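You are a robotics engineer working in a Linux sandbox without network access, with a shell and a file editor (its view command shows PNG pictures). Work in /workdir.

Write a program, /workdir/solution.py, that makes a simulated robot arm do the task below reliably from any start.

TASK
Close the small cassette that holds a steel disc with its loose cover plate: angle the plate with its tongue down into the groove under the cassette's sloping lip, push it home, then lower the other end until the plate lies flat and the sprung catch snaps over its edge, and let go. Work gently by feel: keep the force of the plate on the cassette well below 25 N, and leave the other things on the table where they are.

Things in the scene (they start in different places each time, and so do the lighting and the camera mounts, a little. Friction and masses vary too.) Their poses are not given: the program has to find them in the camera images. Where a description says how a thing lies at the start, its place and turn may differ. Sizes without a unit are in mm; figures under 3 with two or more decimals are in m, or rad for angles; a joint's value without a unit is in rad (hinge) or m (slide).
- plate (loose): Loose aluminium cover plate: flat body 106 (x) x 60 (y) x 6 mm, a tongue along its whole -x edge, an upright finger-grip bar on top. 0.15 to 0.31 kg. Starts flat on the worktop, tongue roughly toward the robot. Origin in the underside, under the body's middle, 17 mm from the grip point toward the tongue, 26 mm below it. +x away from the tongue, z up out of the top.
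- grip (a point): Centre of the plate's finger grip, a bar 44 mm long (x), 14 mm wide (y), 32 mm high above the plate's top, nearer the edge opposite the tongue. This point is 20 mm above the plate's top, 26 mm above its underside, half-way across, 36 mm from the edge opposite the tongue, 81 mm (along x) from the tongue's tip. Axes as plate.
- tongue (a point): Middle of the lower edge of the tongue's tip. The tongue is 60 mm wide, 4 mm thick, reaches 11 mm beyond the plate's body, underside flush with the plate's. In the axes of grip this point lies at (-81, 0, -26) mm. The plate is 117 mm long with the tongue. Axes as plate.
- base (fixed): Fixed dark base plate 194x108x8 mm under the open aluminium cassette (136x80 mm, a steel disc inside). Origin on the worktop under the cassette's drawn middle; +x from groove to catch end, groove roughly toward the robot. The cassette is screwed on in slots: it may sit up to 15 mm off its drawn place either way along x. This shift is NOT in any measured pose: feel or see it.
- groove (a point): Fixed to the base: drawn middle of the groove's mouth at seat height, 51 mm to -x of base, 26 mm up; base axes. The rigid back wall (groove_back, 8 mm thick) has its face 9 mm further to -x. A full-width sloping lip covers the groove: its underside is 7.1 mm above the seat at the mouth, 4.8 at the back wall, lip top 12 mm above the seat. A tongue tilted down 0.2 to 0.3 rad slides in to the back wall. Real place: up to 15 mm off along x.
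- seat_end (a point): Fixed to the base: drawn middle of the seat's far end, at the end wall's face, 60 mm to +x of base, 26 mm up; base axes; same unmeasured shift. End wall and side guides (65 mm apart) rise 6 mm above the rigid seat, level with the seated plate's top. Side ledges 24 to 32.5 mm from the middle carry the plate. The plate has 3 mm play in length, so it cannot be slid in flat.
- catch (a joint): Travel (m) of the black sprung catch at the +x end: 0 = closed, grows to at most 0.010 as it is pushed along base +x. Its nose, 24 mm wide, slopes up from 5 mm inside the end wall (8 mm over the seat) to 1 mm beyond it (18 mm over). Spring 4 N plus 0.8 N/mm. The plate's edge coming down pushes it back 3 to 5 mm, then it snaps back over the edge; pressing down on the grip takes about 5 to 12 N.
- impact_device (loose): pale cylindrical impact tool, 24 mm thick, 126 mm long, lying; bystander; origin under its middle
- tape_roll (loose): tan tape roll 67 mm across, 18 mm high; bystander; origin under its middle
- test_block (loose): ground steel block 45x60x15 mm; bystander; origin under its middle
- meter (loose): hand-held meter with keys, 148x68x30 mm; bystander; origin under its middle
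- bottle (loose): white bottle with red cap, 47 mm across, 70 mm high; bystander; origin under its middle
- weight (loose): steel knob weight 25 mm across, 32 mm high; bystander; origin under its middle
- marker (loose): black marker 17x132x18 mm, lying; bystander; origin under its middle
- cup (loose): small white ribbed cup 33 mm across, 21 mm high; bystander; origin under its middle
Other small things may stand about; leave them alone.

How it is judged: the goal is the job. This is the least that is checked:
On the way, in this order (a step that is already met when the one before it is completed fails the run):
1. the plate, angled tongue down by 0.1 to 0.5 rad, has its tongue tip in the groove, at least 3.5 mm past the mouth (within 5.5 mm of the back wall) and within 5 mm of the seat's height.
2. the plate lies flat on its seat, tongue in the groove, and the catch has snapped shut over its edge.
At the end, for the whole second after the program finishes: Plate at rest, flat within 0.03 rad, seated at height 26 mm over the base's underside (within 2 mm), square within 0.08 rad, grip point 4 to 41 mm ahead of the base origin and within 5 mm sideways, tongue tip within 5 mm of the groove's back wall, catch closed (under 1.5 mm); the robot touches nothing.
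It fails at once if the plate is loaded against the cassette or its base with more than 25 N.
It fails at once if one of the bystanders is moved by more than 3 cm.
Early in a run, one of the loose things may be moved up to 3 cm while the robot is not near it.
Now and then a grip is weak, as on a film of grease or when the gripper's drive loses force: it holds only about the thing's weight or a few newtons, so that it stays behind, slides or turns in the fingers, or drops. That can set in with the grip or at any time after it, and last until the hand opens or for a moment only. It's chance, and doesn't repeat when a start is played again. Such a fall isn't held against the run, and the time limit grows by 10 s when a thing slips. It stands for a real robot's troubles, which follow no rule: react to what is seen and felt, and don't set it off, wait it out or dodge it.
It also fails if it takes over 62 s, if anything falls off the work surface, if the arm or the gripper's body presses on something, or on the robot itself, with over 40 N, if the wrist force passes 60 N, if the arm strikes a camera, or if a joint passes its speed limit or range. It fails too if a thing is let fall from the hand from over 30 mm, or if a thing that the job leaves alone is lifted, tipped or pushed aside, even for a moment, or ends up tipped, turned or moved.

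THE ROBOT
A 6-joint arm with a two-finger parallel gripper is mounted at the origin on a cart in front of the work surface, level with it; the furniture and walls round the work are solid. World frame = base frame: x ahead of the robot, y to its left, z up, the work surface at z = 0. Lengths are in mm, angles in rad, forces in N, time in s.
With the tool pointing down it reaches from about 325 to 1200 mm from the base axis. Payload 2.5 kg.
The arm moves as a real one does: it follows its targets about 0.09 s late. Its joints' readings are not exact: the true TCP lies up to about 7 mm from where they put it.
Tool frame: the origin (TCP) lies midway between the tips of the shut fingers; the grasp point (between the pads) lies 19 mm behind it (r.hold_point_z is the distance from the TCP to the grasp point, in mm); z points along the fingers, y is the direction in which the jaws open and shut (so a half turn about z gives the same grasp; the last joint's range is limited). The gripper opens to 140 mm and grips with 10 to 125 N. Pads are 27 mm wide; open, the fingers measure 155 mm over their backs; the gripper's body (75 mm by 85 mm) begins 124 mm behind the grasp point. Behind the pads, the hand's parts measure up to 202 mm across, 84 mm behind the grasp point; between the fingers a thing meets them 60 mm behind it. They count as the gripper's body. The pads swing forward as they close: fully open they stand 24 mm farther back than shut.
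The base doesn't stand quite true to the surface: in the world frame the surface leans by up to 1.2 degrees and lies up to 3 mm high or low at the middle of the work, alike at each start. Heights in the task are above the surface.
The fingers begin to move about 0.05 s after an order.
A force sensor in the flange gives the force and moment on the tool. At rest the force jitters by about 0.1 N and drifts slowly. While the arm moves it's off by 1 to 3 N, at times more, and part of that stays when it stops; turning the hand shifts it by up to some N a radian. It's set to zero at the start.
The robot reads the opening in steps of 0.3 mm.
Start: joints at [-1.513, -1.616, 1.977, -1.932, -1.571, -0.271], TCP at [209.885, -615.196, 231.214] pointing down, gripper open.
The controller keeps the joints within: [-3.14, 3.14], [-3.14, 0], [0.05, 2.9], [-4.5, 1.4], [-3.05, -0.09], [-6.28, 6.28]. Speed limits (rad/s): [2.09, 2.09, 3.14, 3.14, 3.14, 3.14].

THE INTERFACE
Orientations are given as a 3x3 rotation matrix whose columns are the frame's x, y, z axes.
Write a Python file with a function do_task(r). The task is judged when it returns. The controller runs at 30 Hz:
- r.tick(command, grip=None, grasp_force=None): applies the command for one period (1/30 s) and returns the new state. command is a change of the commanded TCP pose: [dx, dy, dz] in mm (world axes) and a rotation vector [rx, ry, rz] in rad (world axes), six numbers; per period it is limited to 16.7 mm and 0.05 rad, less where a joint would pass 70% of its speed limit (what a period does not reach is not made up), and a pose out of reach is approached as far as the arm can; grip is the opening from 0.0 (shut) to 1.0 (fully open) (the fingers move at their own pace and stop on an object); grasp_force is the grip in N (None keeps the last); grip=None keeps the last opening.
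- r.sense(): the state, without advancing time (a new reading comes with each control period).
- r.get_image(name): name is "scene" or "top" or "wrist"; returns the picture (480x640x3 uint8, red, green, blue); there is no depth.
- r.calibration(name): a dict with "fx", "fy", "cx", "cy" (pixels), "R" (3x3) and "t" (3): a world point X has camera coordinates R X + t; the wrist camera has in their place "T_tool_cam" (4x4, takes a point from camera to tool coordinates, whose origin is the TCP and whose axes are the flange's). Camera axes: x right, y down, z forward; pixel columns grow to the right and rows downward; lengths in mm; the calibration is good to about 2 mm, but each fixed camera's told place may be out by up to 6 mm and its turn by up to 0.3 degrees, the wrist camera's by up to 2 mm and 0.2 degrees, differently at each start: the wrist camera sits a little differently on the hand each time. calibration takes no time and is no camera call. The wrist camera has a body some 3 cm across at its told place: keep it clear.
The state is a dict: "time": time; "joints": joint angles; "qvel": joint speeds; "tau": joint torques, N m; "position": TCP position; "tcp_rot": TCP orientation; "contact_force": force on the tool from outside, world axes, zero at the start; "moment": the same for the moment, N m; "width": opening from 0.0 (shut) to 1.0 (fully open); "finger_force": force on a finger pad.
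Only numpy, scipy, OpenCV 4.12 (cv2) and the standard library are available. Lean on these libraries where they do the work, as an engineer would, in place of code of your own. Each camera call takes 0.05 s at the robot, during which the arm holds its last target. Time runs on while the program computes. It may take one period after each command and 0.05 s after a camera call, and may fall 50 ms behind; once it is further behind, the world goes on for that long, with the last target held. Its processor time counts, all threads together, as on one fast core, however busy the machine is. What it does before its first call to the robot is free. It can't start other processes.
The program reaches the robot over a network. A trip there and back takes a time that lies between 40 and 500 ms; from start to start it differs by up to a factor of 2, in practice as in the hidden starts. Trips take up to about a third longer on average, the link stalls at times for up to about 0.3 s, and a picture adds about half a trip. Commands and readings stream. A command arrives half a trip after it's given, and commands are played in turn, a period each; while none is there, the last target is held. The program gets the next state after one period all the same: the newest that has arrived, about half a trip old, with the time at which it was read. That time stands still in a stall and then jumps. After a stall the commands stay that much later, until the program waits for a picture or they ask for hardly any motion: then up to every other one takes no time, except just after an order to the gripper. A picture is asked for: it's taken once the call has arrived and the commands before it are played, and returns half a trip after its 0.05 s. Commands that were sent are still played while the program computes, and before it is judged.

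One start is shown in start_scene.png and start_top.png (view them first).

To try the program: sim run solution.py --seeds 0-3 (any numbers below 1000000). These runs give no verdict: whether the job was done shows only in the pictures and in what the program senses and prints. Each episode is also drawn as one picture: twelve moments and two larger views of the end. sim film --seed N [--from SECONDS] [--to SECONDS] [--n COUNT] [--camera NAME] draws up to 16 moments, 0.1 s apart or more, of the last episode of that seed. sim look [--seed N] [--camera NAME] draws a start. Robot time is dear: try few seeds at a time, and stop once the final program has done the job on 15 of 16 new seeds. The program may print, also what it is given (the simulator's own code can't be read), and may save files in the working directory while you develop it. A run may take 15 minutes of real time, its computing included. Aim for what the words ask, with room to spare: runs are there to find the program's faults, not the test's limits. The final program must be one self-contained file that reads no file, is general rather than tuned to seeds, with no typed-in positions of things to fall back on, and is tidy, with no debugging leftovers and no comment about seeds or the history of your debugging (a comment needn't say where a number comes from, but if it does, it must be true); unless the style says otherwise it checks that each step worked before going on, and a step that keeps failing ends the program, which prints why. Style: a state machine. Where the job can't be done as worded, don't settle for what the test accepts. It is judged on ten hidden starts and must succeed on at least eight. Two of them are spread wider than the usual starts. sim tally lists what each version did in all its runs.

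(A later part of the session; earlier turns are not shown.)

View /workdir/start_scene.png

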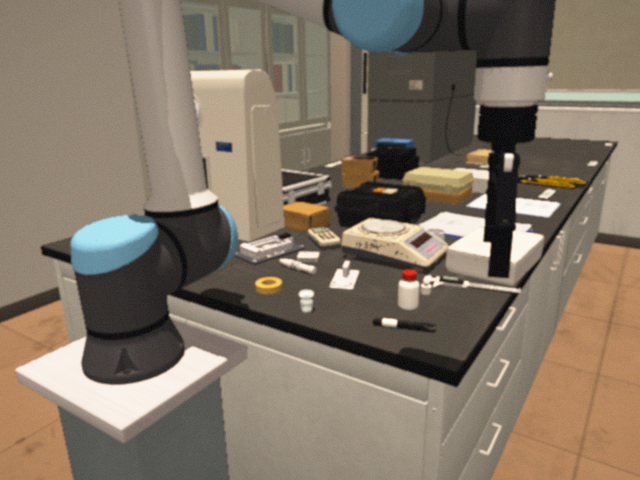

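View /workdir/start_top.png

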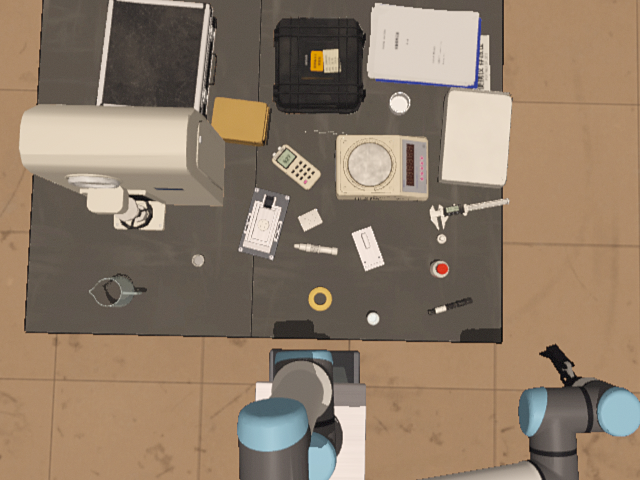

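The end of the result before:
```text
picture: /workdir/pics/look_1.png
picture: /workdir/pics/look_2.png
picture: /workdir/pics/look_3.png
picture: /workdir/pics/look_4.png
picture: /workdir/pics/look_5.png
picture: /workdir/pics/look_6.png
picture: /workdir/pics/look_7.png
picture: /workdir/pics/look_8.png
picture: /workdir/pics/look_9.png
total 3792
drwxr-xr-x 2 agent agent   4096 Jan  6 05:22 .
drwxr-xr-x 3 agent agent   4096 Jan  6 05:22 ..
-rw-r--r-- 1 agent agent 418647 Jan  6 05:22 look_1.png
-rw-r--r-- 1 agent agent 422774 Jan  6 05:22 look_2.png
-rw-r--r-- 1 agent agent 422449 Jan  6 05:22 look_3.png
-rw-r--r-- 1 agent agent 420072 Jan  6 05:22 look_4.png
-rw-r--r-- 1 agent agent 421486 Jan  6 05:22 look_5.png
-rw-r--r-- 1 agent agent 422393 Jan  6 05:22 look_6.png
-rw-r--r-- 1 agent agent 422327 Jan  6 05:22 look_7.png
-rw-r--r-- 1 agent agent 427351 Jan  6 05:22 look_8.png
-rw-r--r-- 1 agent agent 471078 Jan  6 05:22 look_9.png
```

```bash
cd /workdir; python3 -c "
import cv2,numpy as np
ims=[cv2.resize(cv2.imread(f'pics/look_{i}.png')[110:350,190:510],None,fx=1.6,fy=1.6,interpolation=cv2.INTER_CUBIC) for i in range(1,9)]
ims.append(ims[0]*0)
cv2.imwrite('m.png',np.vstack([np.hstack(ims[i:i+3]) for i in (0,3,6)]))"
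```

View /workdir/m.png

View /workdir/pics/look_9.png

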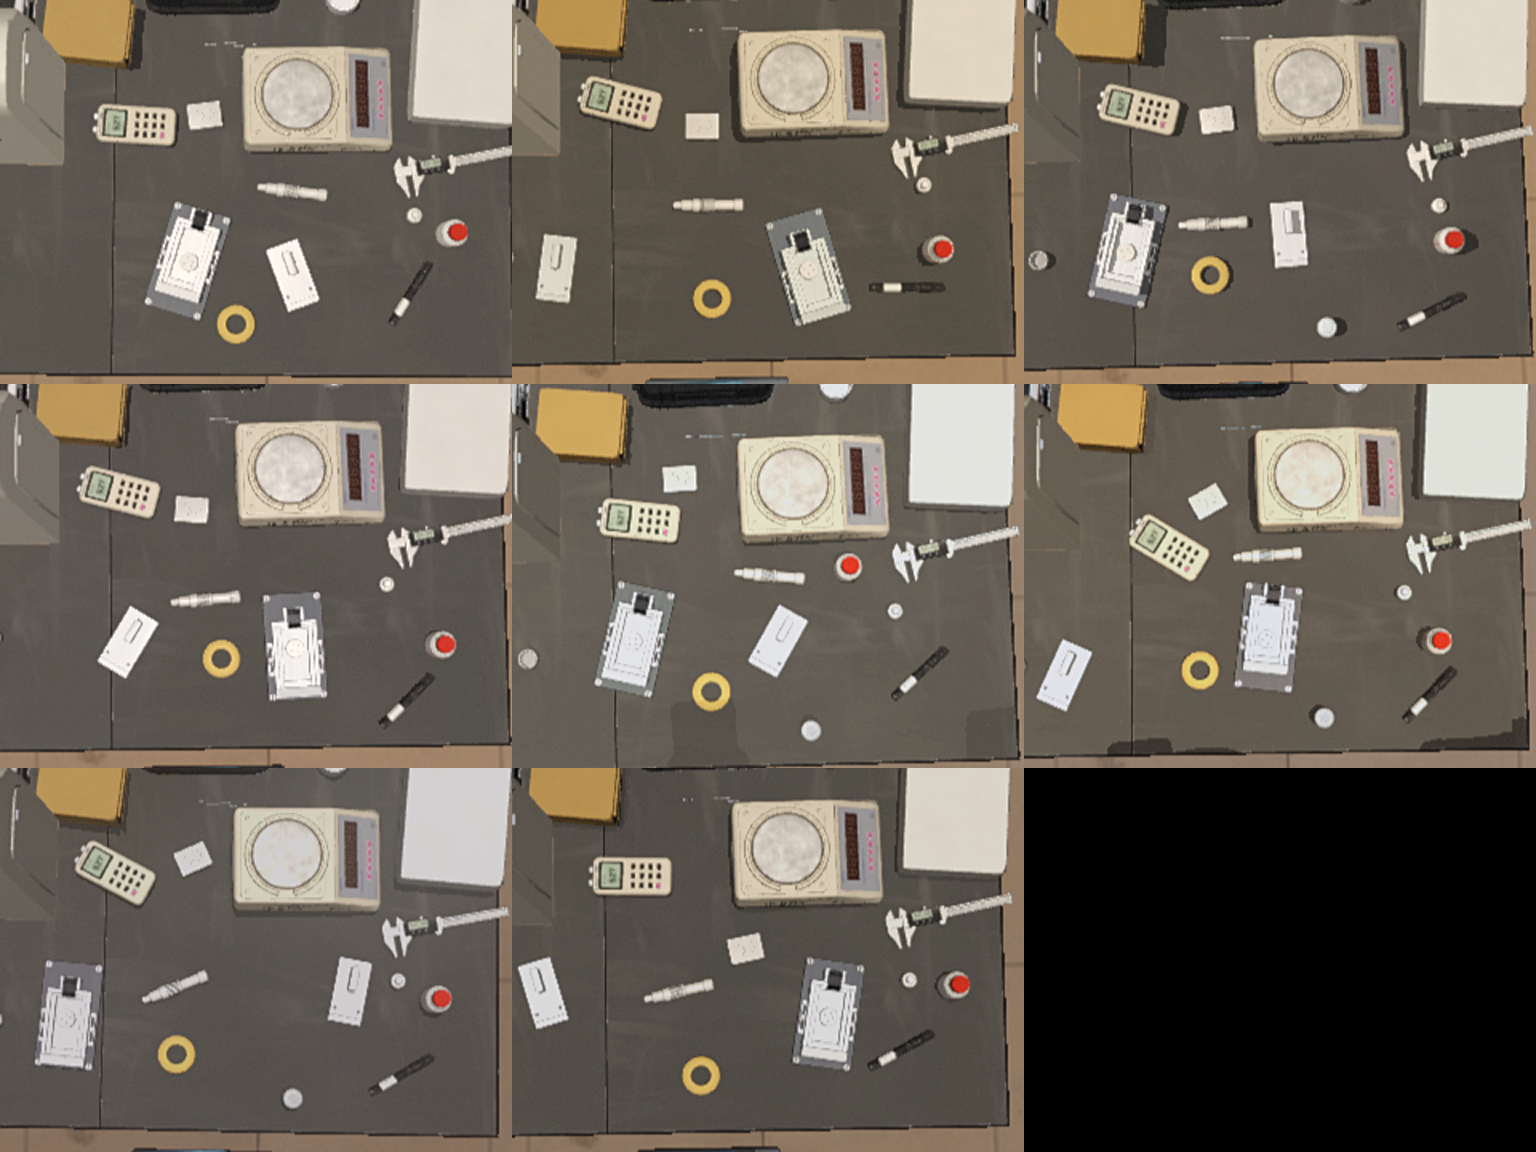

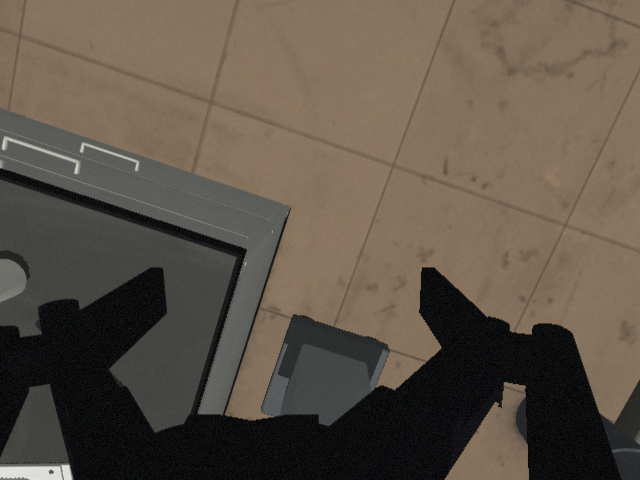

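```bash
cd /workdir; mkdir -p d; cat > probe.py <<'E'
import numpy as np, cv2, pickle
np.set_printoptions(precision=4,suppress=True)
def do_task(r):
    print(r.sense()); print(r.hold_point_z, [a for a in dir(r) if not a.startswith('_')])
    for n in ('top','scene','wrist'):
        print(n, r.calibration(n))
    for i in range(3):
        im=r.get_image('top'); print(r.sense()['time'])
    for i in range(10): print(r.tick([0]*6)['time'])
    pickle.dump((im,r.calibration('top')),open('d/top0.pkl','wb'))
E
sim run probe.py --seeds 0; ls d pics
```

```text
seed 0: ran (2.21 s)
  peaks (forces smoothed over 0.04 s; joint_speed as a share of its limit): {'wrist_N': 0.04, 'joint_speed': 0.0}
  printed:
    {'time': 0.0, 'joints': array([-1.513 , -1.6163,  1.9774, -1.9319, -1.5708, -0.271 ]), 'qvel': array([ 0.0002, -0.0003, -0.0012, -0.0004, -0.0016,  0.0001]), 'tau': array([  1.001 , -40.8649, -44.4228,  -4.3005,   0.0302,   0.0248]), 'position': array([ 209.8838, -615.1937,  231.2113]), 'tcp_rot': array([[ 0.3229, -0.9464, -0.    ],
           [-0.9464, -0.3229,  0.    ],
           [-0.    ,  0.    , -1.    ]]), 'contact_force': array([0., 0., 0.]), 'moment': array([-0.0001, -0.0011,  0.0007]), 'finger_force': 0.0, 'width': 1.0009285714285714}
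    18.8 ['MotionError', 'calibration', 'get_image', 'hold_point_z', 'sense', 'tick']
    top {'fx': 652.5851165535381, 'fy': 652.5851165535381, 'cx': 327.541608669568, 'cy': 233.83122545143502, 'R': array([[ 0.0028, -1.    ,  0.008 ],
           [-0.9981, -0.0032, -0.0611],
           [ 0.0611, -0.0078, -0.9981]]), 't': array([ -19.5873,  600.0627, 1876.5643])}
    scene {'fx': 506.60731974214997, 'fy': 506.60731974214997, 'cx': 317.92417472265794, 'cy': 243.92098302409664, 'R': array([[ 0.5581, -0.8291, -0.0353],
           [-0.3156, -0.1727, -0.9331],
           [ 0.7675,  0.5318, -0.358 ]]), 't': array([-360.477 ,  220.459 , 1001.0067])}
    wrist {'fx': 380.19764794808907, 'fy': 380.19764794808907, 'cx': 323.3823783344409, 'cy': 241.7364074381152, 'T_tool_cam': array([[   0.0007,   -0.9791,   -0.2034,   66.9939],
           [   1.    ,    0.0004,    0.0014,   17.9299],
           [  -0.0012,   -0.2034,    0.9791, -222.64  ],
           [   0.    ,    0.    ,    0.    ,    1.    ]])}
    0.125
    0.2667
    0.475
    0.5083
    0.5333
    0.5667
    0.5917
    0.6333
    0.6583
    0.7083
    0.7167
    0.7583
    0.8
seed 0 drawn, picture: /workdir/pics/film_1_0.png
1 run
d:
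top0.pkl

pics:
film_1_0.png
look_1.png
look_2.png
look_3.png
look_4.png
look_5.png
look_6.png
look_7.png
look_8.png
look_9.png
```

```bash
cd /workdir; cat > topdet.py <<'E'
import numpy as np, cv2
def rectify(img, cal, z, x0=330,x1=900,y0=-550,y1=550,res=3.0):
    xs=np.arange(x0,x1,res); ys=np.arange(y0,y1,res)
    K=np.array([[cal['fx'],0,cal['cx']],[0,cal['fy'],cal['cy']],[0,0,1]])
    R,t=np.array(cal['R']),np.array(cal['t'])
    A=np.array([[res,0,x0],[0,res,y0],[0,0,1]])
    H=K@np.column_stack([R[:,0],R[:,1],R[:,2]*z+t])@A
    return cv2.warpPerspective(img,H,(len(xs),len(ys)),flags=cv2.INTER_LINEAR|cv2.WARP_INVERSE_MAP),A
def find(img,cal,z,rects,half,res=3.0):
    im,A=rectify(img,cal,z,res=res)
    g=im.min(2).astype(np.float32)
    n=int(np.hypot(*half)/res)+1
    u,v=np.meshgrid(np.arange(-n,n+1)*res,np.arange(-n,n+1)*res)
    best=np.full(g.shape,-1.,np.float32); ang=np.zeros(g.shape)
    gp=cv2.copyMakeBorder(g,n,n,n,n,cv2.BORDER_REPLICATE)
    for a in np.arange(-1.0,1.01,0.1):
        x=u*np.cos(a)+v*np.sin(a); y=-u*np.sin(a)+v*np.cos(a)
        T=np.zeros(u.shape,np.float32)
        for xa,xb,hy,val in rects:
            w=np.clip(np.minimum(np.minimum(x-xa,xb-x),hy-abs(y))/res+.5,0,1)
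            T=T*(1-w)+val*w
        M=((abs(x)<half[0])&(abs(y)<half[1])).astype(np.float32)
        s=cv2.matchTemplate(gp,T.astype(np.float32),cv2.TM_CCOEFF_NORMED,mask=M)
        s=np.nan_to_num(s,nan=-1,posinf=-1,neginf=-1)
        m=s>best; best[m]=s[m]; ang[m]=a
    out=[]
    for k in range(3):
        _,s,_,(c,r_)=cv2.minMaxLoc(best)
        p=A@[c,r_,1]; out.append((round(s,2),p[0],p[1],round(ang[r_,c],2)))
        cv2.circle(best,(c,r_),int(50/res),-1,-1)
    return out
PL=([(-64,53,30,1)],(76,44))
CA=([(-97,97,54,.2),(-68,68,40,1),(55,80,12,0)],(95,58))
if __name__=='__main__':
    import pickle,time
    _,cal=pickle.load(open('d/top0.pkl','rb'))
    for i in range(1,9):
        im=cv2.imread(f'pics/look_{i}.png')[:,:,::-1].copy()
        t=time.process_time()
        print(i,np.array(find(im,cal,6,*PL)).tolist(),'\n ',np.array(find(im,cal,30,*CA)).tolist(),time.process_time()-t)
E
python3 topdet.py
```

```text
1 [[0.95, 468.0, -148.0, 0.3], [0.64, 489.0, 32.0, -0.3], [0.59, 828.0, -91.0, -0.0]] 
  [[0.89, 492.0, 41.0, -0.3], [0.75, 471.0, -151.0, 0.3], [0.57, 837.0, 413.0, -0.0]] 0.628663548
2 [[0.97, 480.0, 302.0, -0.1], [0.64, 450.0, -154.0, 0.3], [0.55, 789.0, -283.0, -0.1]] 
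  [[0.89, 453.0, -163.0, 0.3], [0.73, 480.0, 305.0, -0.1], [0.57, 777.0, 185.0, 1.0]] 0.60422723
3 [[0.95, 543.0, -97.0, 0.1], [0.68, 498.0, 188.0, -0.2], [0.55, 843.0, -67.0, -0.0]] 
  [[0.86, 501.0, 197.0, -0.2], [0.72, 543.0, -103.0, 0.1], [0.57, 762.0, 176.0, 1.0]] 0.614177755
4 [[0.97, 498.0, 149.0, -0.5], [0.62, 462.0, -145.0, 0.1], [0.55, 816.0, -148.0, -0.8]] 
  [[0.88, 465.0, -154.0, 0.1], [0.73, 495.0, 140.0, -0.6], [0.59, 765.0, 167.0, 1.0]] 0.6210591860000001
5 [[0.98, 501.0, -103.0, -0.5], [0.63, 483.0, 155.0, -0.2], [0.6, 822.0, -283.0, 0.1]] 
  [[0.88, 489.0, 161.0, -0.2], [0.74, 498.0, -109.0, -0.5], [0.64, 813.0, 449.0, -0.0]] 0.625412952
6 [[0.97, 438.0, 308.0, -0.4], [0.65, 504.0, -52.0, -0.1], [0.63, 834.0, -292.0, -0.0]] 
  [[0.89, 507.0, -61.0, -0.1], [0.72, 441.0, 308.0, -0.4], [0.69, 666.0, 116.0, 1.0]] 0.6068821239999997
7 [[0.97, 561.0, -256.0, -0.2], [0.65, 486.0, 254.0, -0.1], [0.6, 840.0, -295.0, -0.0]] 
  [[0.9, 489.0, 260.0, -0.1], [0.72, 564.0, -247.0, -0.1], [0.68, 774.0, 173.0, 1.0]] 0.5922687809999996
8 [[0.97, 558.0, 329.0, 0.3], [0.62, 504.0, -184.0, -0.1], [0.56, 846.0, -364.0, -0.0]] 
  [[0.87, 501.0, -190.0, -0.1], [0.74, 555.0, 332.0, 0.3], [0.56, 846.0, -370.0, -0.0]] 0.5969865890000001
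```

```bash
cd /workdir; cat > probe.py <<'E'
import numpy as np, cv2, pickle, time
from scipy.spatial.transform import Rotation as Rot
E
sed -n '2,/^CA=/p' topdet.py >> probe.py; cat >> probe.py <<'E'
np.set_printoptions(precision=3,suppress=True,linewidth=200)
def do_task(r):
    s=r.sense(); st={'p':s['position'].copy(),'R':s['tcp_rot'].copy()}
    im=r.get_image('top'); cal=r.calibration('top')
    pl=find(im,cal,6,*PL)[0]; ca=find(im,cal,30,*CA)[0]
    tag=f'{pl[1]:.0f}_{pl[2]:.0f}'
    print(pl,ca,r.sense()['time'])
    def down(yaw): return Rot.from_euler('z',yaw).as_matrix()@np.diag([-1.,1,-1])
    def move(p,R,v=350,w=1.0,grip=None):
        p0,R0=st['p'],st['R']; rv=Rot.from_matrix(R@R0.T).as_rotvec()
        n=int(30*max(1.5*np.linalg.norm(p-p0)/v,1.5*np.linalg.norm(rv)/w,.4))
        u=np.linspace(0,1,n+1); u=3*u*u-2*u**3
        for d in np.diff(u): s=r.tick(np.r_[(p-p0)*d,rv*d],grip=grip)
        for i in range(12): s=r.tick([0]*6)
        st['p'],st['R']=p,R
        print(s['time'],s['position']-p,Rot.from_matrix(s['tcp_rot']@R.T).as_rotvec(),s['contact_force'],s['joints'])
    data=[]
    def snap(n):
        im=r.get_image('wrist'); s=r.sense(); data.append((n,im,s)); cv2.imwrite(f'd/{tag}_{n}.png',im[:,:,::-1])
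    move(np.array([480,-330,231.]),down(1.0))
    move(np.array([ca[1],ca[2],130.]),down(ca[3])); snap('c130')
    move(np.array([ca[1]+20,ca[2],70.]),down(ca[3]),grip=0.5); snap('c70')
    move(np.array([ca[1]+20,ca[2],130.]),down(ca[3]),grip=1)
    move(np.array([pl[1],pl[2],130.]),down(pl[3])); snap('p130')
    move(np.array([pl[1]+17*np.cos(pl[3]),pl[2]+17*np.sin(pl[3]),60.]),down(pl[3]),grip=0.35); snap('p60')
    pickle.dump((data,r.calibration('wrist'),pl,ca),open(f'd/{tag}.pkl','wb'))
E
sim run probe.py --seeds 0-2; ls d
```

```text
seed 0: ran (11.07 s, 0.7 s of it while the program computed)
  peaks (forces smoothed over 0.04 s; joint_speed as a share of its limit): {'wrist_N': 2.64, 'joint_speed': 0.53}
  printed:
    (0.95, np.float64(468.0), np.float64(-148.0), np.float64(0.3)) (0.89, np.float64(492.0), np.float64(41.0), np.float64(-0.3)) 0.8333
    2.9 [0.018 0.02  0.004] [-0.  0.  0.] [ 3.891 -3.315 -0.285] [-0.906 -1.736  2.083 -1.918 -1.571  1.236]
    5.225 [-0.004  0.017 -0.003] [0. 0. 0.] [ 2.648 -9.885 -0.139] [-0.277 -1.824  2.344 -2.092 -1.571  3.165]
    6.225 [-0.026  0.005 -0.054] [ 0.  0. -0.] [ 2.512 -9.522 -0.379] [-0.266 -1.704  2.382 -2.249 -1.571  3.176]
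    7.2083 [ 0.029 -0.004  0.051] [-0. -0.  0.] [ 2.511 -9.626 -0.394] [-0.266 -1.782  2.315 -2.103 -1.571  3.176]
    8.5083 [-0.007 -0.04  -0.002] [ 0.  0. -0.] [ 4.478 -6.231 -0.203] [-0.669 -1.83   2.348 -2.09  -1.571  2.173]
    9.5417 [-0.028  0.025 -0.062] [0. 0. 0.] [ 4.457 -6.679 -0.266] [-0.639 -1.706  2.406 -2.271 -1.571  2.203]
seed 1: ran (10.9 s, 0.64 s of it while the program computed)
  peaks (forces smoothed over 0.04 s; joint_speed as a share of its limit): {'wrist_N': 2.67, 'joint_speed': 0.43}
  printed:
    (0.95, np.float64(453.0), np.float64(287.0), np.float64(-0.1)) (0.88, np.float64(417.0), np.float64(-175.0), np.float64(0.3)) 0.725
    2.7917 [0.01  0.016 0.   ] [ 0. -0.  0.] [-3.336 -0.703 -0.293] [-0.906 -1.736  2.083 -1.918 -1.571  1.236]
    4.2417 [-0.002  0.012  0.003] [-0. -0.  0.] [-5.255  1.072  0.177] [-0.792 -1.915  2.403 -2.059 -1.571  2.049]
    5.1917 [-0.012  0.013 -0.031] [0. 0. 0.] [-5.504  0.952  0.705] [-0.76  -1.793  2.449 -2.227 -1.571  2.082]
    6.1167 [ 0.012 -0.012  0.033] [-0. -0.  0.] [-5.396  1.129 -0.245] [-0.76  -1.873  2.377 -2.075 -1.571  2.082]
    8.4833 [-0.007  0.015 -0.005] [-0.  0.  0.] [-5.937  1.876 -0.178] [ 0.234 -1.737  2.28  -2.114 -1.571  3.476]
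    9.4333 [-0.014 -0.007 -0.039] [-0.  0. -0.] [-5.798  2.686  0.194] [ 0.224 -1.621  2.333 -2.282 -1.571  3.465]
seed 2: ran (11.7 s, 0.63 s of it while the program computed)
  peaks (forces smoothed over 0.04 s; joint_speed as a share of its limit): {'wrist_N': 3.51, 'joint_speed': 0.49}
  printed:
    (0.93, np.float64(525.0), np.float64(-109.0), np.float64(0.1)) (0.84, np.float64(492.0), np.float64(194.0), np.float64(-0.3)) 0.8583
    2.9083 [0.016 0.02  0.001] [-0.  0.  0.] [-1.114 -1.098 -0.049] [-0.906 -1.736  2.083 -1.918 -1.571  1.236]
    5.5917 [-0.032  0.031 -0.023] [0. 0. 0.] [-2.631 -0.431 -0.145] [ 0.04  -1.752  2.292 -2.111 -1.571  3.482]
    6.5667 [-0.025 -0.006 -0.053] [-0.  0. -0.] [-2.96   0.045  0.157] [ 0.039 -1.64   2.327 -2.258 -1.571  3.48 ]
    7.55 [0.016 0.005 0.043] [ 0. -0.  0.] [-2.388  0.021 -0.249] [ 0.039 -1.716  2.263 -2.118 -1.571  3.48 ]
    9.2167 [-0.004 -0.03  -0.006] [ 0.  0. -0.] [-2.191 -0.09  -0.168] [-0.535 -1.737  2.281 -2.114 -1.571  2.506]
    10.1917 [-0.141  0.072 -0.172] [0. 0. 0.] [-2.13  -0.823  0.121] [-0.516 -1.616  2.328 -2.282 -1.571  2.526]
seed 0 drawn, picture: /workdir/pics/film_4_0.png
seed 1 drawn, picture: /workdir/pics/film_4_1.png
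seed 2 drawn, picture: /workdir/pics/film_4_2.png
3 run
453_287.pkl
453_287_c130.png
453_287_c70.png
453_287_p130.png
453_287_p60.png
468_-148.pkl
468_-148_c130.png
468_-148_c70.png
468_-148_p130.png
468_-148_p60.png
525_-109.pkl
525_-109_c130.png
525_-109_c70.png
525_-109_p130.png
525_-109_p60.png
top0.pkl
```

```bash
cd /workdir; python3 -c "
import cv2,numpy as np
rows=[np.hstack([cv2.imread(f'd/{t}_{n}.png') for t in ('453_287','468_-148','525_-109')]) for n in ('c130','c70','p130','p60')]
cv2.imwrite('m.png',np.vstack(rows))
cv2.imwrite('m2.png',np.hstack([cv2.resize(cv2.imread(f'd/{t}_c70.png')[80:420,200:400],None,fx=3,fy=3,interpolation=cv2.INTER_CUBIC) for t in ('453_287','468_-148','525_-109')]))"
```

View /workdir/m.png

View /workdir/m2.png

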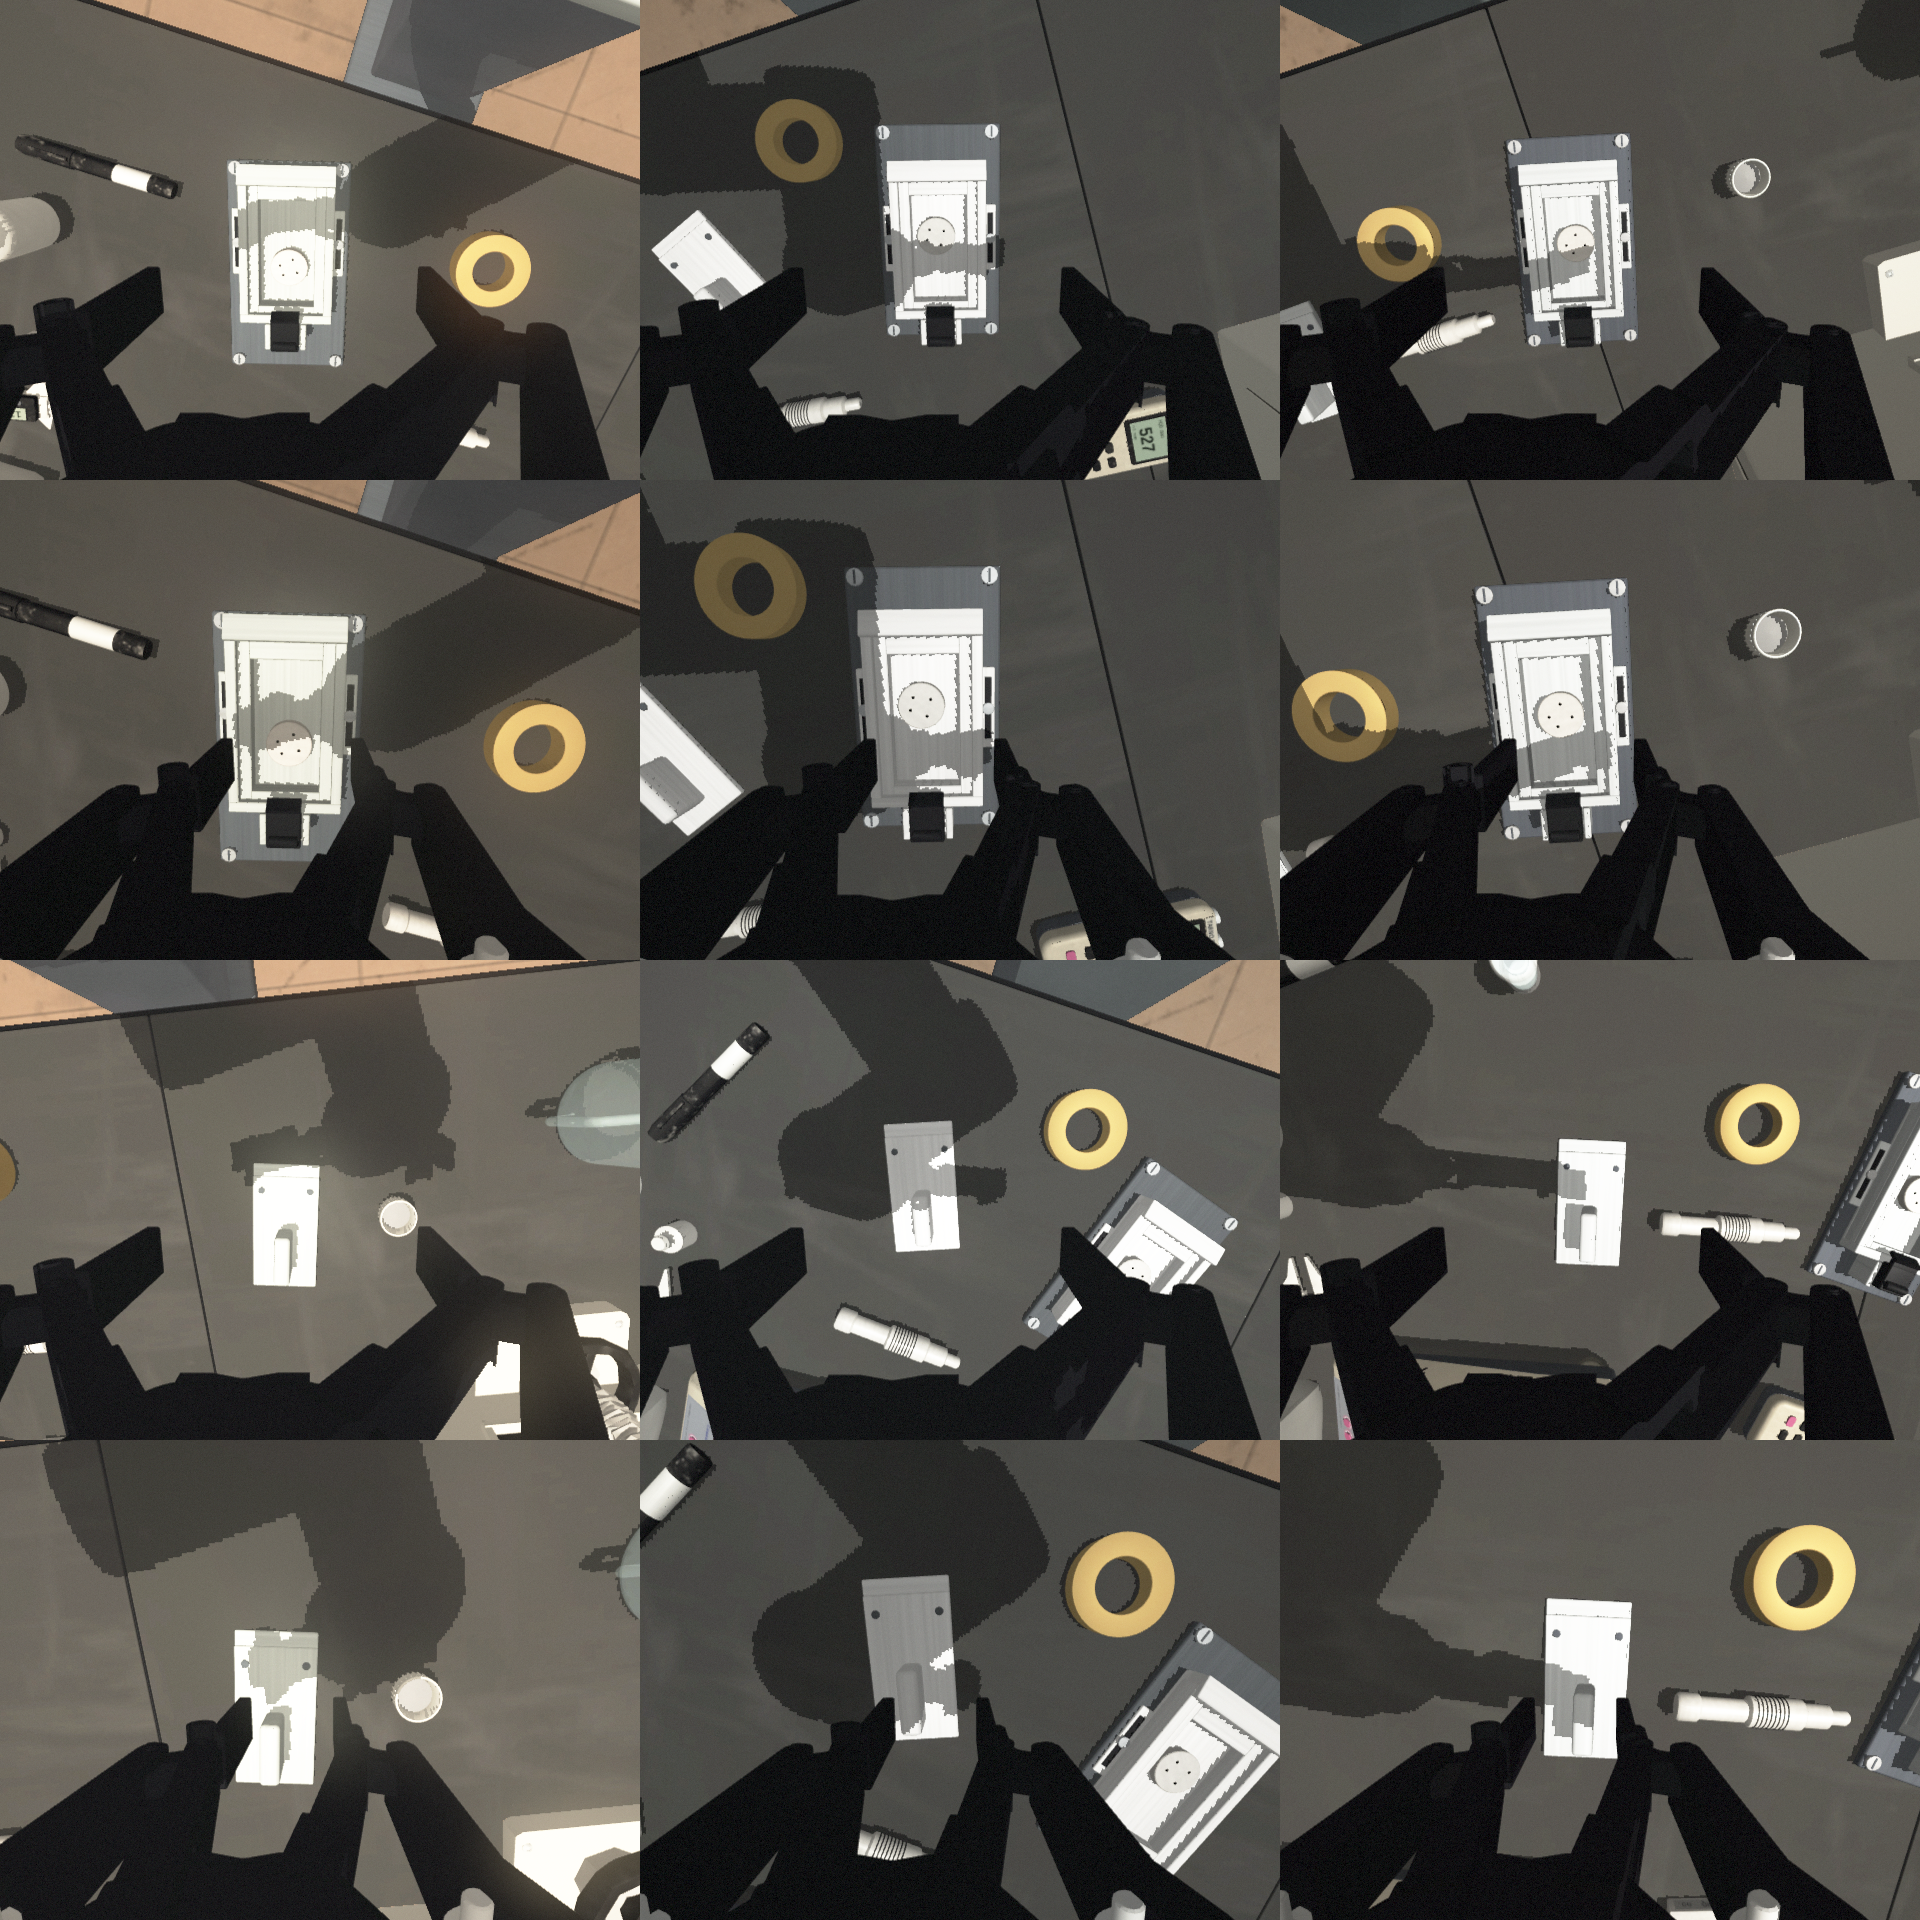

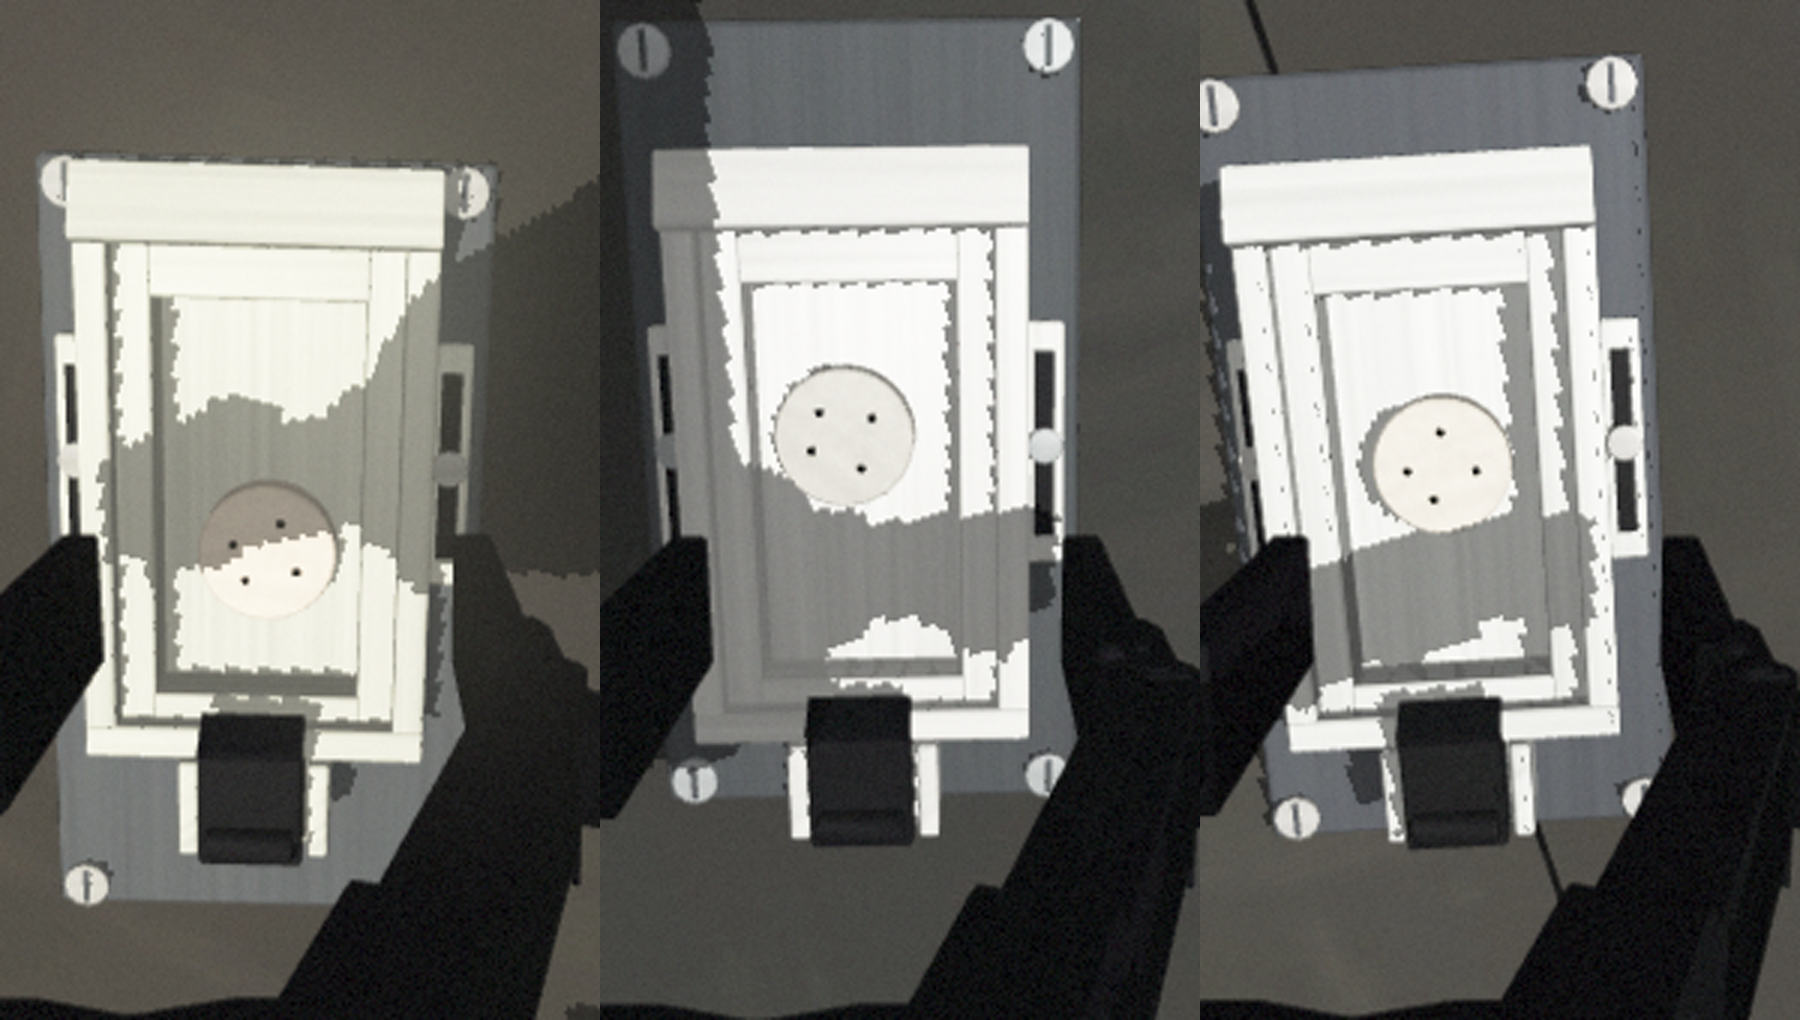

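```bash
cd /workdir; cat > vis.py <<'E'
import cv2
import numpy as np
from scipy.ndimage import map_coordinates
from scipy.optimize import least_squares
from scipy.spatial.transform import Rotation

def pose(position=(0, 0, 0), rotvec=(0, 0, 0)):
    T = np.eye(4)
    T[:3, :3] = Rotation.from_rotvec(rotvec).as_matrix()
    T[:3, 3] = position
    return T
def apply(T, points):
    return np.asarray(points, float) @ T[:3, :3].T + T[:3, 3]
def rotvec(T): return Rotation.from_matrix(T[:3,:3]).as_rotvec()
inv=np.linalg.inv
class View:
    def __init__(self, image, cal, world_from_camera):
        self.grey = cv2.GaussianBlur(cv2.cvtColor(image, cv2.COLOR_RGB2GRAY).astype(np.float32), (0, 0), 0.7)
        self.K = np.array([[cal["fx"], 0, cal["cx"]], [0, cal["fy"], cal["cy"]], [0, 0, 1]])
        self.pose = world_from_camera
        self.P = self.K @ inv(world_from_camera)[:3]
    def project(self, points):
        h = points @ self.P[:, :3].T + self.P[:, 3]
        return h[..., :2] / h[..., 2:]
    def sample(self, px):
        return map_coordinates(self.grey, [px[..., 1], px[..., 0]], order=1, mode="nearest")

def outline(*segments):
    pts, out = [], []
    for a, b, n in segments:
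        k = int(np.linalg.norm(np.subtract(b, a)) / 2) + 1
        pts.append(np.linspace(a, b, k)); out.append(np.tile(n, (k, 1)))
    return np.vstack(pts), np.vstack(out).astype(float)
PLATE = outline(((-64,-27,4),(-64,27,4),(-1,0,0)), ((53,-27,6),(53,27,6),(1,0,0)),
   *[((-51,30*s,6),(50,30*s,6),(0,s,0)) for s in (-1,1)])
CASS = outline(((-68,-37,38),(-68,37,38),(-1,0,0)),
   *[seg for s in (-1,1) for seg in (((-66,40*s,38),(-53,40*s,38),(0,s,0)), ((-47,40*s,32),(-32,40*s,32),(0,s,0)),((32,40*s,32),(66,40*s,32),(0,s,0)),((68,22*s,32),(68,38*s,32),(1,0,0)))])
def edges(view, T, model, reach):
    pts, out = model
    px = view.project(apply(T, pts))
    tang = view.project(apply(T, pts + np.cross(out, (0, 0, 1)))) - px
    n = np.column_stack([tang[:, 1], -tang[:, 0]]); n /= np.linalg.norm(n, axis=1)[:, None]
    n *= np.sign(np.sum(n * (view.project(apply(T, pts + out)) - px), axis=1))[:, None]
    steps = np.arange(-reach - 1.5, reach + 1.6, 0.5)
    prof = view.sample(px[:, None] + steps[:, None] * n[:, None])
    drop = prof[:, :-4] - prof[:, 4:]
    rel = drop / (prof[:, :-4] + prof[:, 4:])
    mid = steps[2:-2]
    peak = (drop[:, 1:-1] >= drop[:, :-2]) & (drop[:, 1:-1] > drop[:, 2:])
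    score = np.where(peak, rel[:, 1:-1], 0)
    k = score.argmax(1); i = np.arange(len(k))
    a, b, c = drop[i, k], drop[i, k + 1], drop[i, k + 2]
    off = mid[k + 1] + 0.25 * (a - c) / np.minimum(a - 2 * b + c, -1e-6)
    ok = score[i, k] > 0.08
    return pts[ok], (px + off[:, None] * n)[ok], n[ok]
def fit(views, T0, model, sig=(20,20,10,.05,.05,.3), reaches=(12,5,2.5), bias=0.3):
    x = np.zeros(7); sig=np.r_[sig,bias]
    for reach in reaches:
        T = T0 @ pose(x[:3], x[3:6])
        found = [edges(v, T, model, reach) for v in views]
        def res(x):
            T = T0 @ pose(x[:3], x[3:6])
            return np.concatenate([np.sum((v.project(apply(T, p)) - q) * n, axis=1)+x[6] for v, (p, q, n) in zip(views, found)] + [0.3*x / sig])
        s = least_squares(res, x, loss="cauchy", f_scale=reach / 6, x_scale=sig, max_nfev=15)
        x = s.x
    r=s.fun[:-7]
    return T0 @ pose(x[:3], x[3:6]), np.sum(abs(r)<0.7)/len(views)/len(model[0]), np.median(abs(r)), x[6]
E
cat > t1.py <<'E'
from vis import *
import pickle,time
np.set_printoptions(precision=3,suppress=True,linewidth=200)
tiles=[]
for tag in ('453_287','468_-148','525_-109'):
    data,cal,pl,ca=pickle.load(open(f'd/{tag}.pkl','rb'))
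    V={}
    for n,im,s in data:
        T=np.eye(4);T[:3,:3]=s['tcp_rot'];T[:3,3]=s['position']
        V[n]=View(im,cal,T@cal['T_tool_cam'])
    for names,m,g in ((['c130'],CASS,ca),(['c70'],CASS,ca),(['c130','c70'],CASS,ca),(['p130'],PLATE,pl),(['p60'],PLATE,pl),(['p130','p60'],PLATE,pl)):
        t=time.process_time()
        T0=pose((g[1],g[2],0),(0,0,g[3]))
        T0=fit([V[names[0]]],T0,m,sig=(20,20,.1,.001,.001,.3),reaches=(20,12))[0]
        T,sup,med,b=fit([V[n] for n in names],T0,m,reaches=(8,4,2))
        print(tag,names,T[:3,3],T[:3,2],round(rotvec(T)[2],4),np.array([sup,med,b,time.process_time()-t]))
        if len(names)==1:
            v=V[names[0]]; z=6 if m is PLATE else 32
            A=np.array([[0,.25,-90],[.25,0,-55],[0,0,z],[0,0,1]])
            im=cv2.warpPerspective(v.grey,v.P@T@A,(440,720),flags=cv2.WARP_INVERSE_MAP|cv2.INTER_CUBIC).clip(0,255).astype(np.uint8)
            if m is PLATE:
              for sg in (-1,1):
                c=np.array([int((sg*22+55)*4),int((-36+90)*4)]); w=im[c[1]-24:c[1]+24,c[0]-20:c[0]+20].astype(float)
                mk=w<w.min()+.25*(np.median(w)-w.min()); yy,xx=np.nonzero(mk); print('   hole',(yy.mean()+c[1]-24)/4-90,(xx.mean()+c[0]-20)/4-55,np.sqrt(mk.sum()/np.pi)/2)
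            im=cv2.cvtColor(im,cv2.COLOR_GRAY2BGR)
            H=inv(v.P@T@A)
            for p in v.project(apply(T,m[0])):
                q=H@np.r_[p,1]; cv2.circle(im,(int(round(q[0]/q[2])),int(round(q[1]/q[2]))),1,(0,0,255),-1)
            tiles.append(im)
cv2.imwrite('m.png',np.vstack([np.hstack(tiles[i:i+4]) for i in (0,4)]))
E
python3 t1.py
```

View /workdir/m.png

```text
453_287 ['c130'] [ 423.065 -186.904   11.007] [-0.003 -0.003  1.   ] 0.2744 [ 0.967  0.105 -0.607  0.022]
453_287 ['c70'] [ 423.432 -187.493    9.803] [0.001 0.005 1.   ] 0.2739 [ 0.893  0.116 -0.624  0.025]
453_287 ['c130', 'c70'] [ 424.249 -187.239    6.884] [-0.016 -0.003  1.   ] 0.2749 [0.914 0.175 0.043 0.025]
453_287 ['p130'] [423.187 274.342   1.464] [-0.071  0.022  0.997] -0.1384 [0.386 0.136 0.016 0.024]
   hole -41.41346153846154 -23.105769230769234 1.438406847937898
   hole -32.485474006116206 22.847094801223236 7.214129635032196
453_287 ['p60'] [452.361 281.981   6.468] [-0.014  0.004  1.   ] -0.0938 [0.222 0.101 0.03  0.017]
   hole -32.321100917431195 -19.658256880733944 2.945156090686586
   hole -40.48076923076923 20.65384615384616 1.438406847937898
453_287 ['p130', 'p60'] [423.198 274.254   3.001] [-0.034  0.036  0.999] -0.1401 [ 0.373  0.131 -0.146  0.029]
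468_-148 ['c130'] [489.767  38.556   8.861] [-0.004  0.016  1.   ] -0.2853 [ 0.992  0.079 -0.652  0.025]
468_-148 ['c70'] [493.155  43.967  -0.944] [-0.01  -0.029  1.   ] -0.2491 [0.025 1.056 5.715 0.028]
468_-148 ['c130', 'c70'] [490.794  37.929   4.519] [-0.019  0.016  1.   ] -0.2868 [0.881 0.175 0.108 0.028]
468_-148 ['p130'] [ 469.924 -166.488    8.329] [0.005 0.006 1.   ] 0.3588 [ 1.     0.081 -0.04   0.021]
   hole -39.78931451612903 -22.409274193548384 4.442433223290478
   hole -40.05836236933798 21.640243902439025 4.7789888400881395
468_-148 ['p60'] [ 461.776 -153.197   17.238] [-0.207 -0.079  0.975] 0.3545 [ 0.437  0.123 -2.943  0.03 ]
   hole -35.5 -21.0 0.7463526651802308
   hole -36.857142857142854 22.526785714285708 1.4927053303604616
468_-148 ['p130', 'p60'] [ 470.004 -166.596    7.895] [0.005 0.008 1.   ] 0.3587 [ 0.946  0.082 -0.028  0.027]
525_-109 ['c130'] [489.802 186.905   6.563] [-0.001  0.007  1.   ] -0.2427 [ 1.    0.1  -0.51  0.02]
525_-109 ['c70'] [491.689 163.05  -78.364] [-0.035  0.541  0.84 ] -0.1212 [ 0.123  0.495 17.361  0.026]
525_-109 ['c130', 'c70'] [490.829 186.29    2.781] [-0.018  0.006  1.   ] -0.2414 [0.91  0.213 0.066 0.024]
525_-109 ['p130'] [ 536.01  -102.383    6.384] [0.015 0.005 1.   ] 0.0531 [ 1.     0.079 -0.209  0.017]
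   hole -39.15384615384615 -22.942307692307693 3.2163754912903433
   hole -39.71320346320346 21.73268398268398 4.287469641538458
525_-109 ['p60'] [ 523.847 -106.944   76.347] [0.144 0.057 0.988] 0.0626 [ 0.057  0.835 -7.173  0.032]
   hole -31.25 -17.25 0.8462843753216345
   hole -34.295751633986924 22.045751633986924 3.4893198687609583
525_-109 ['p130', 'p60'] [ 536.336 -102.584    5.105] [0.008 0.004 1.   ] 0.0545 [ 0.943  0.171 -0.051  0.021]
```

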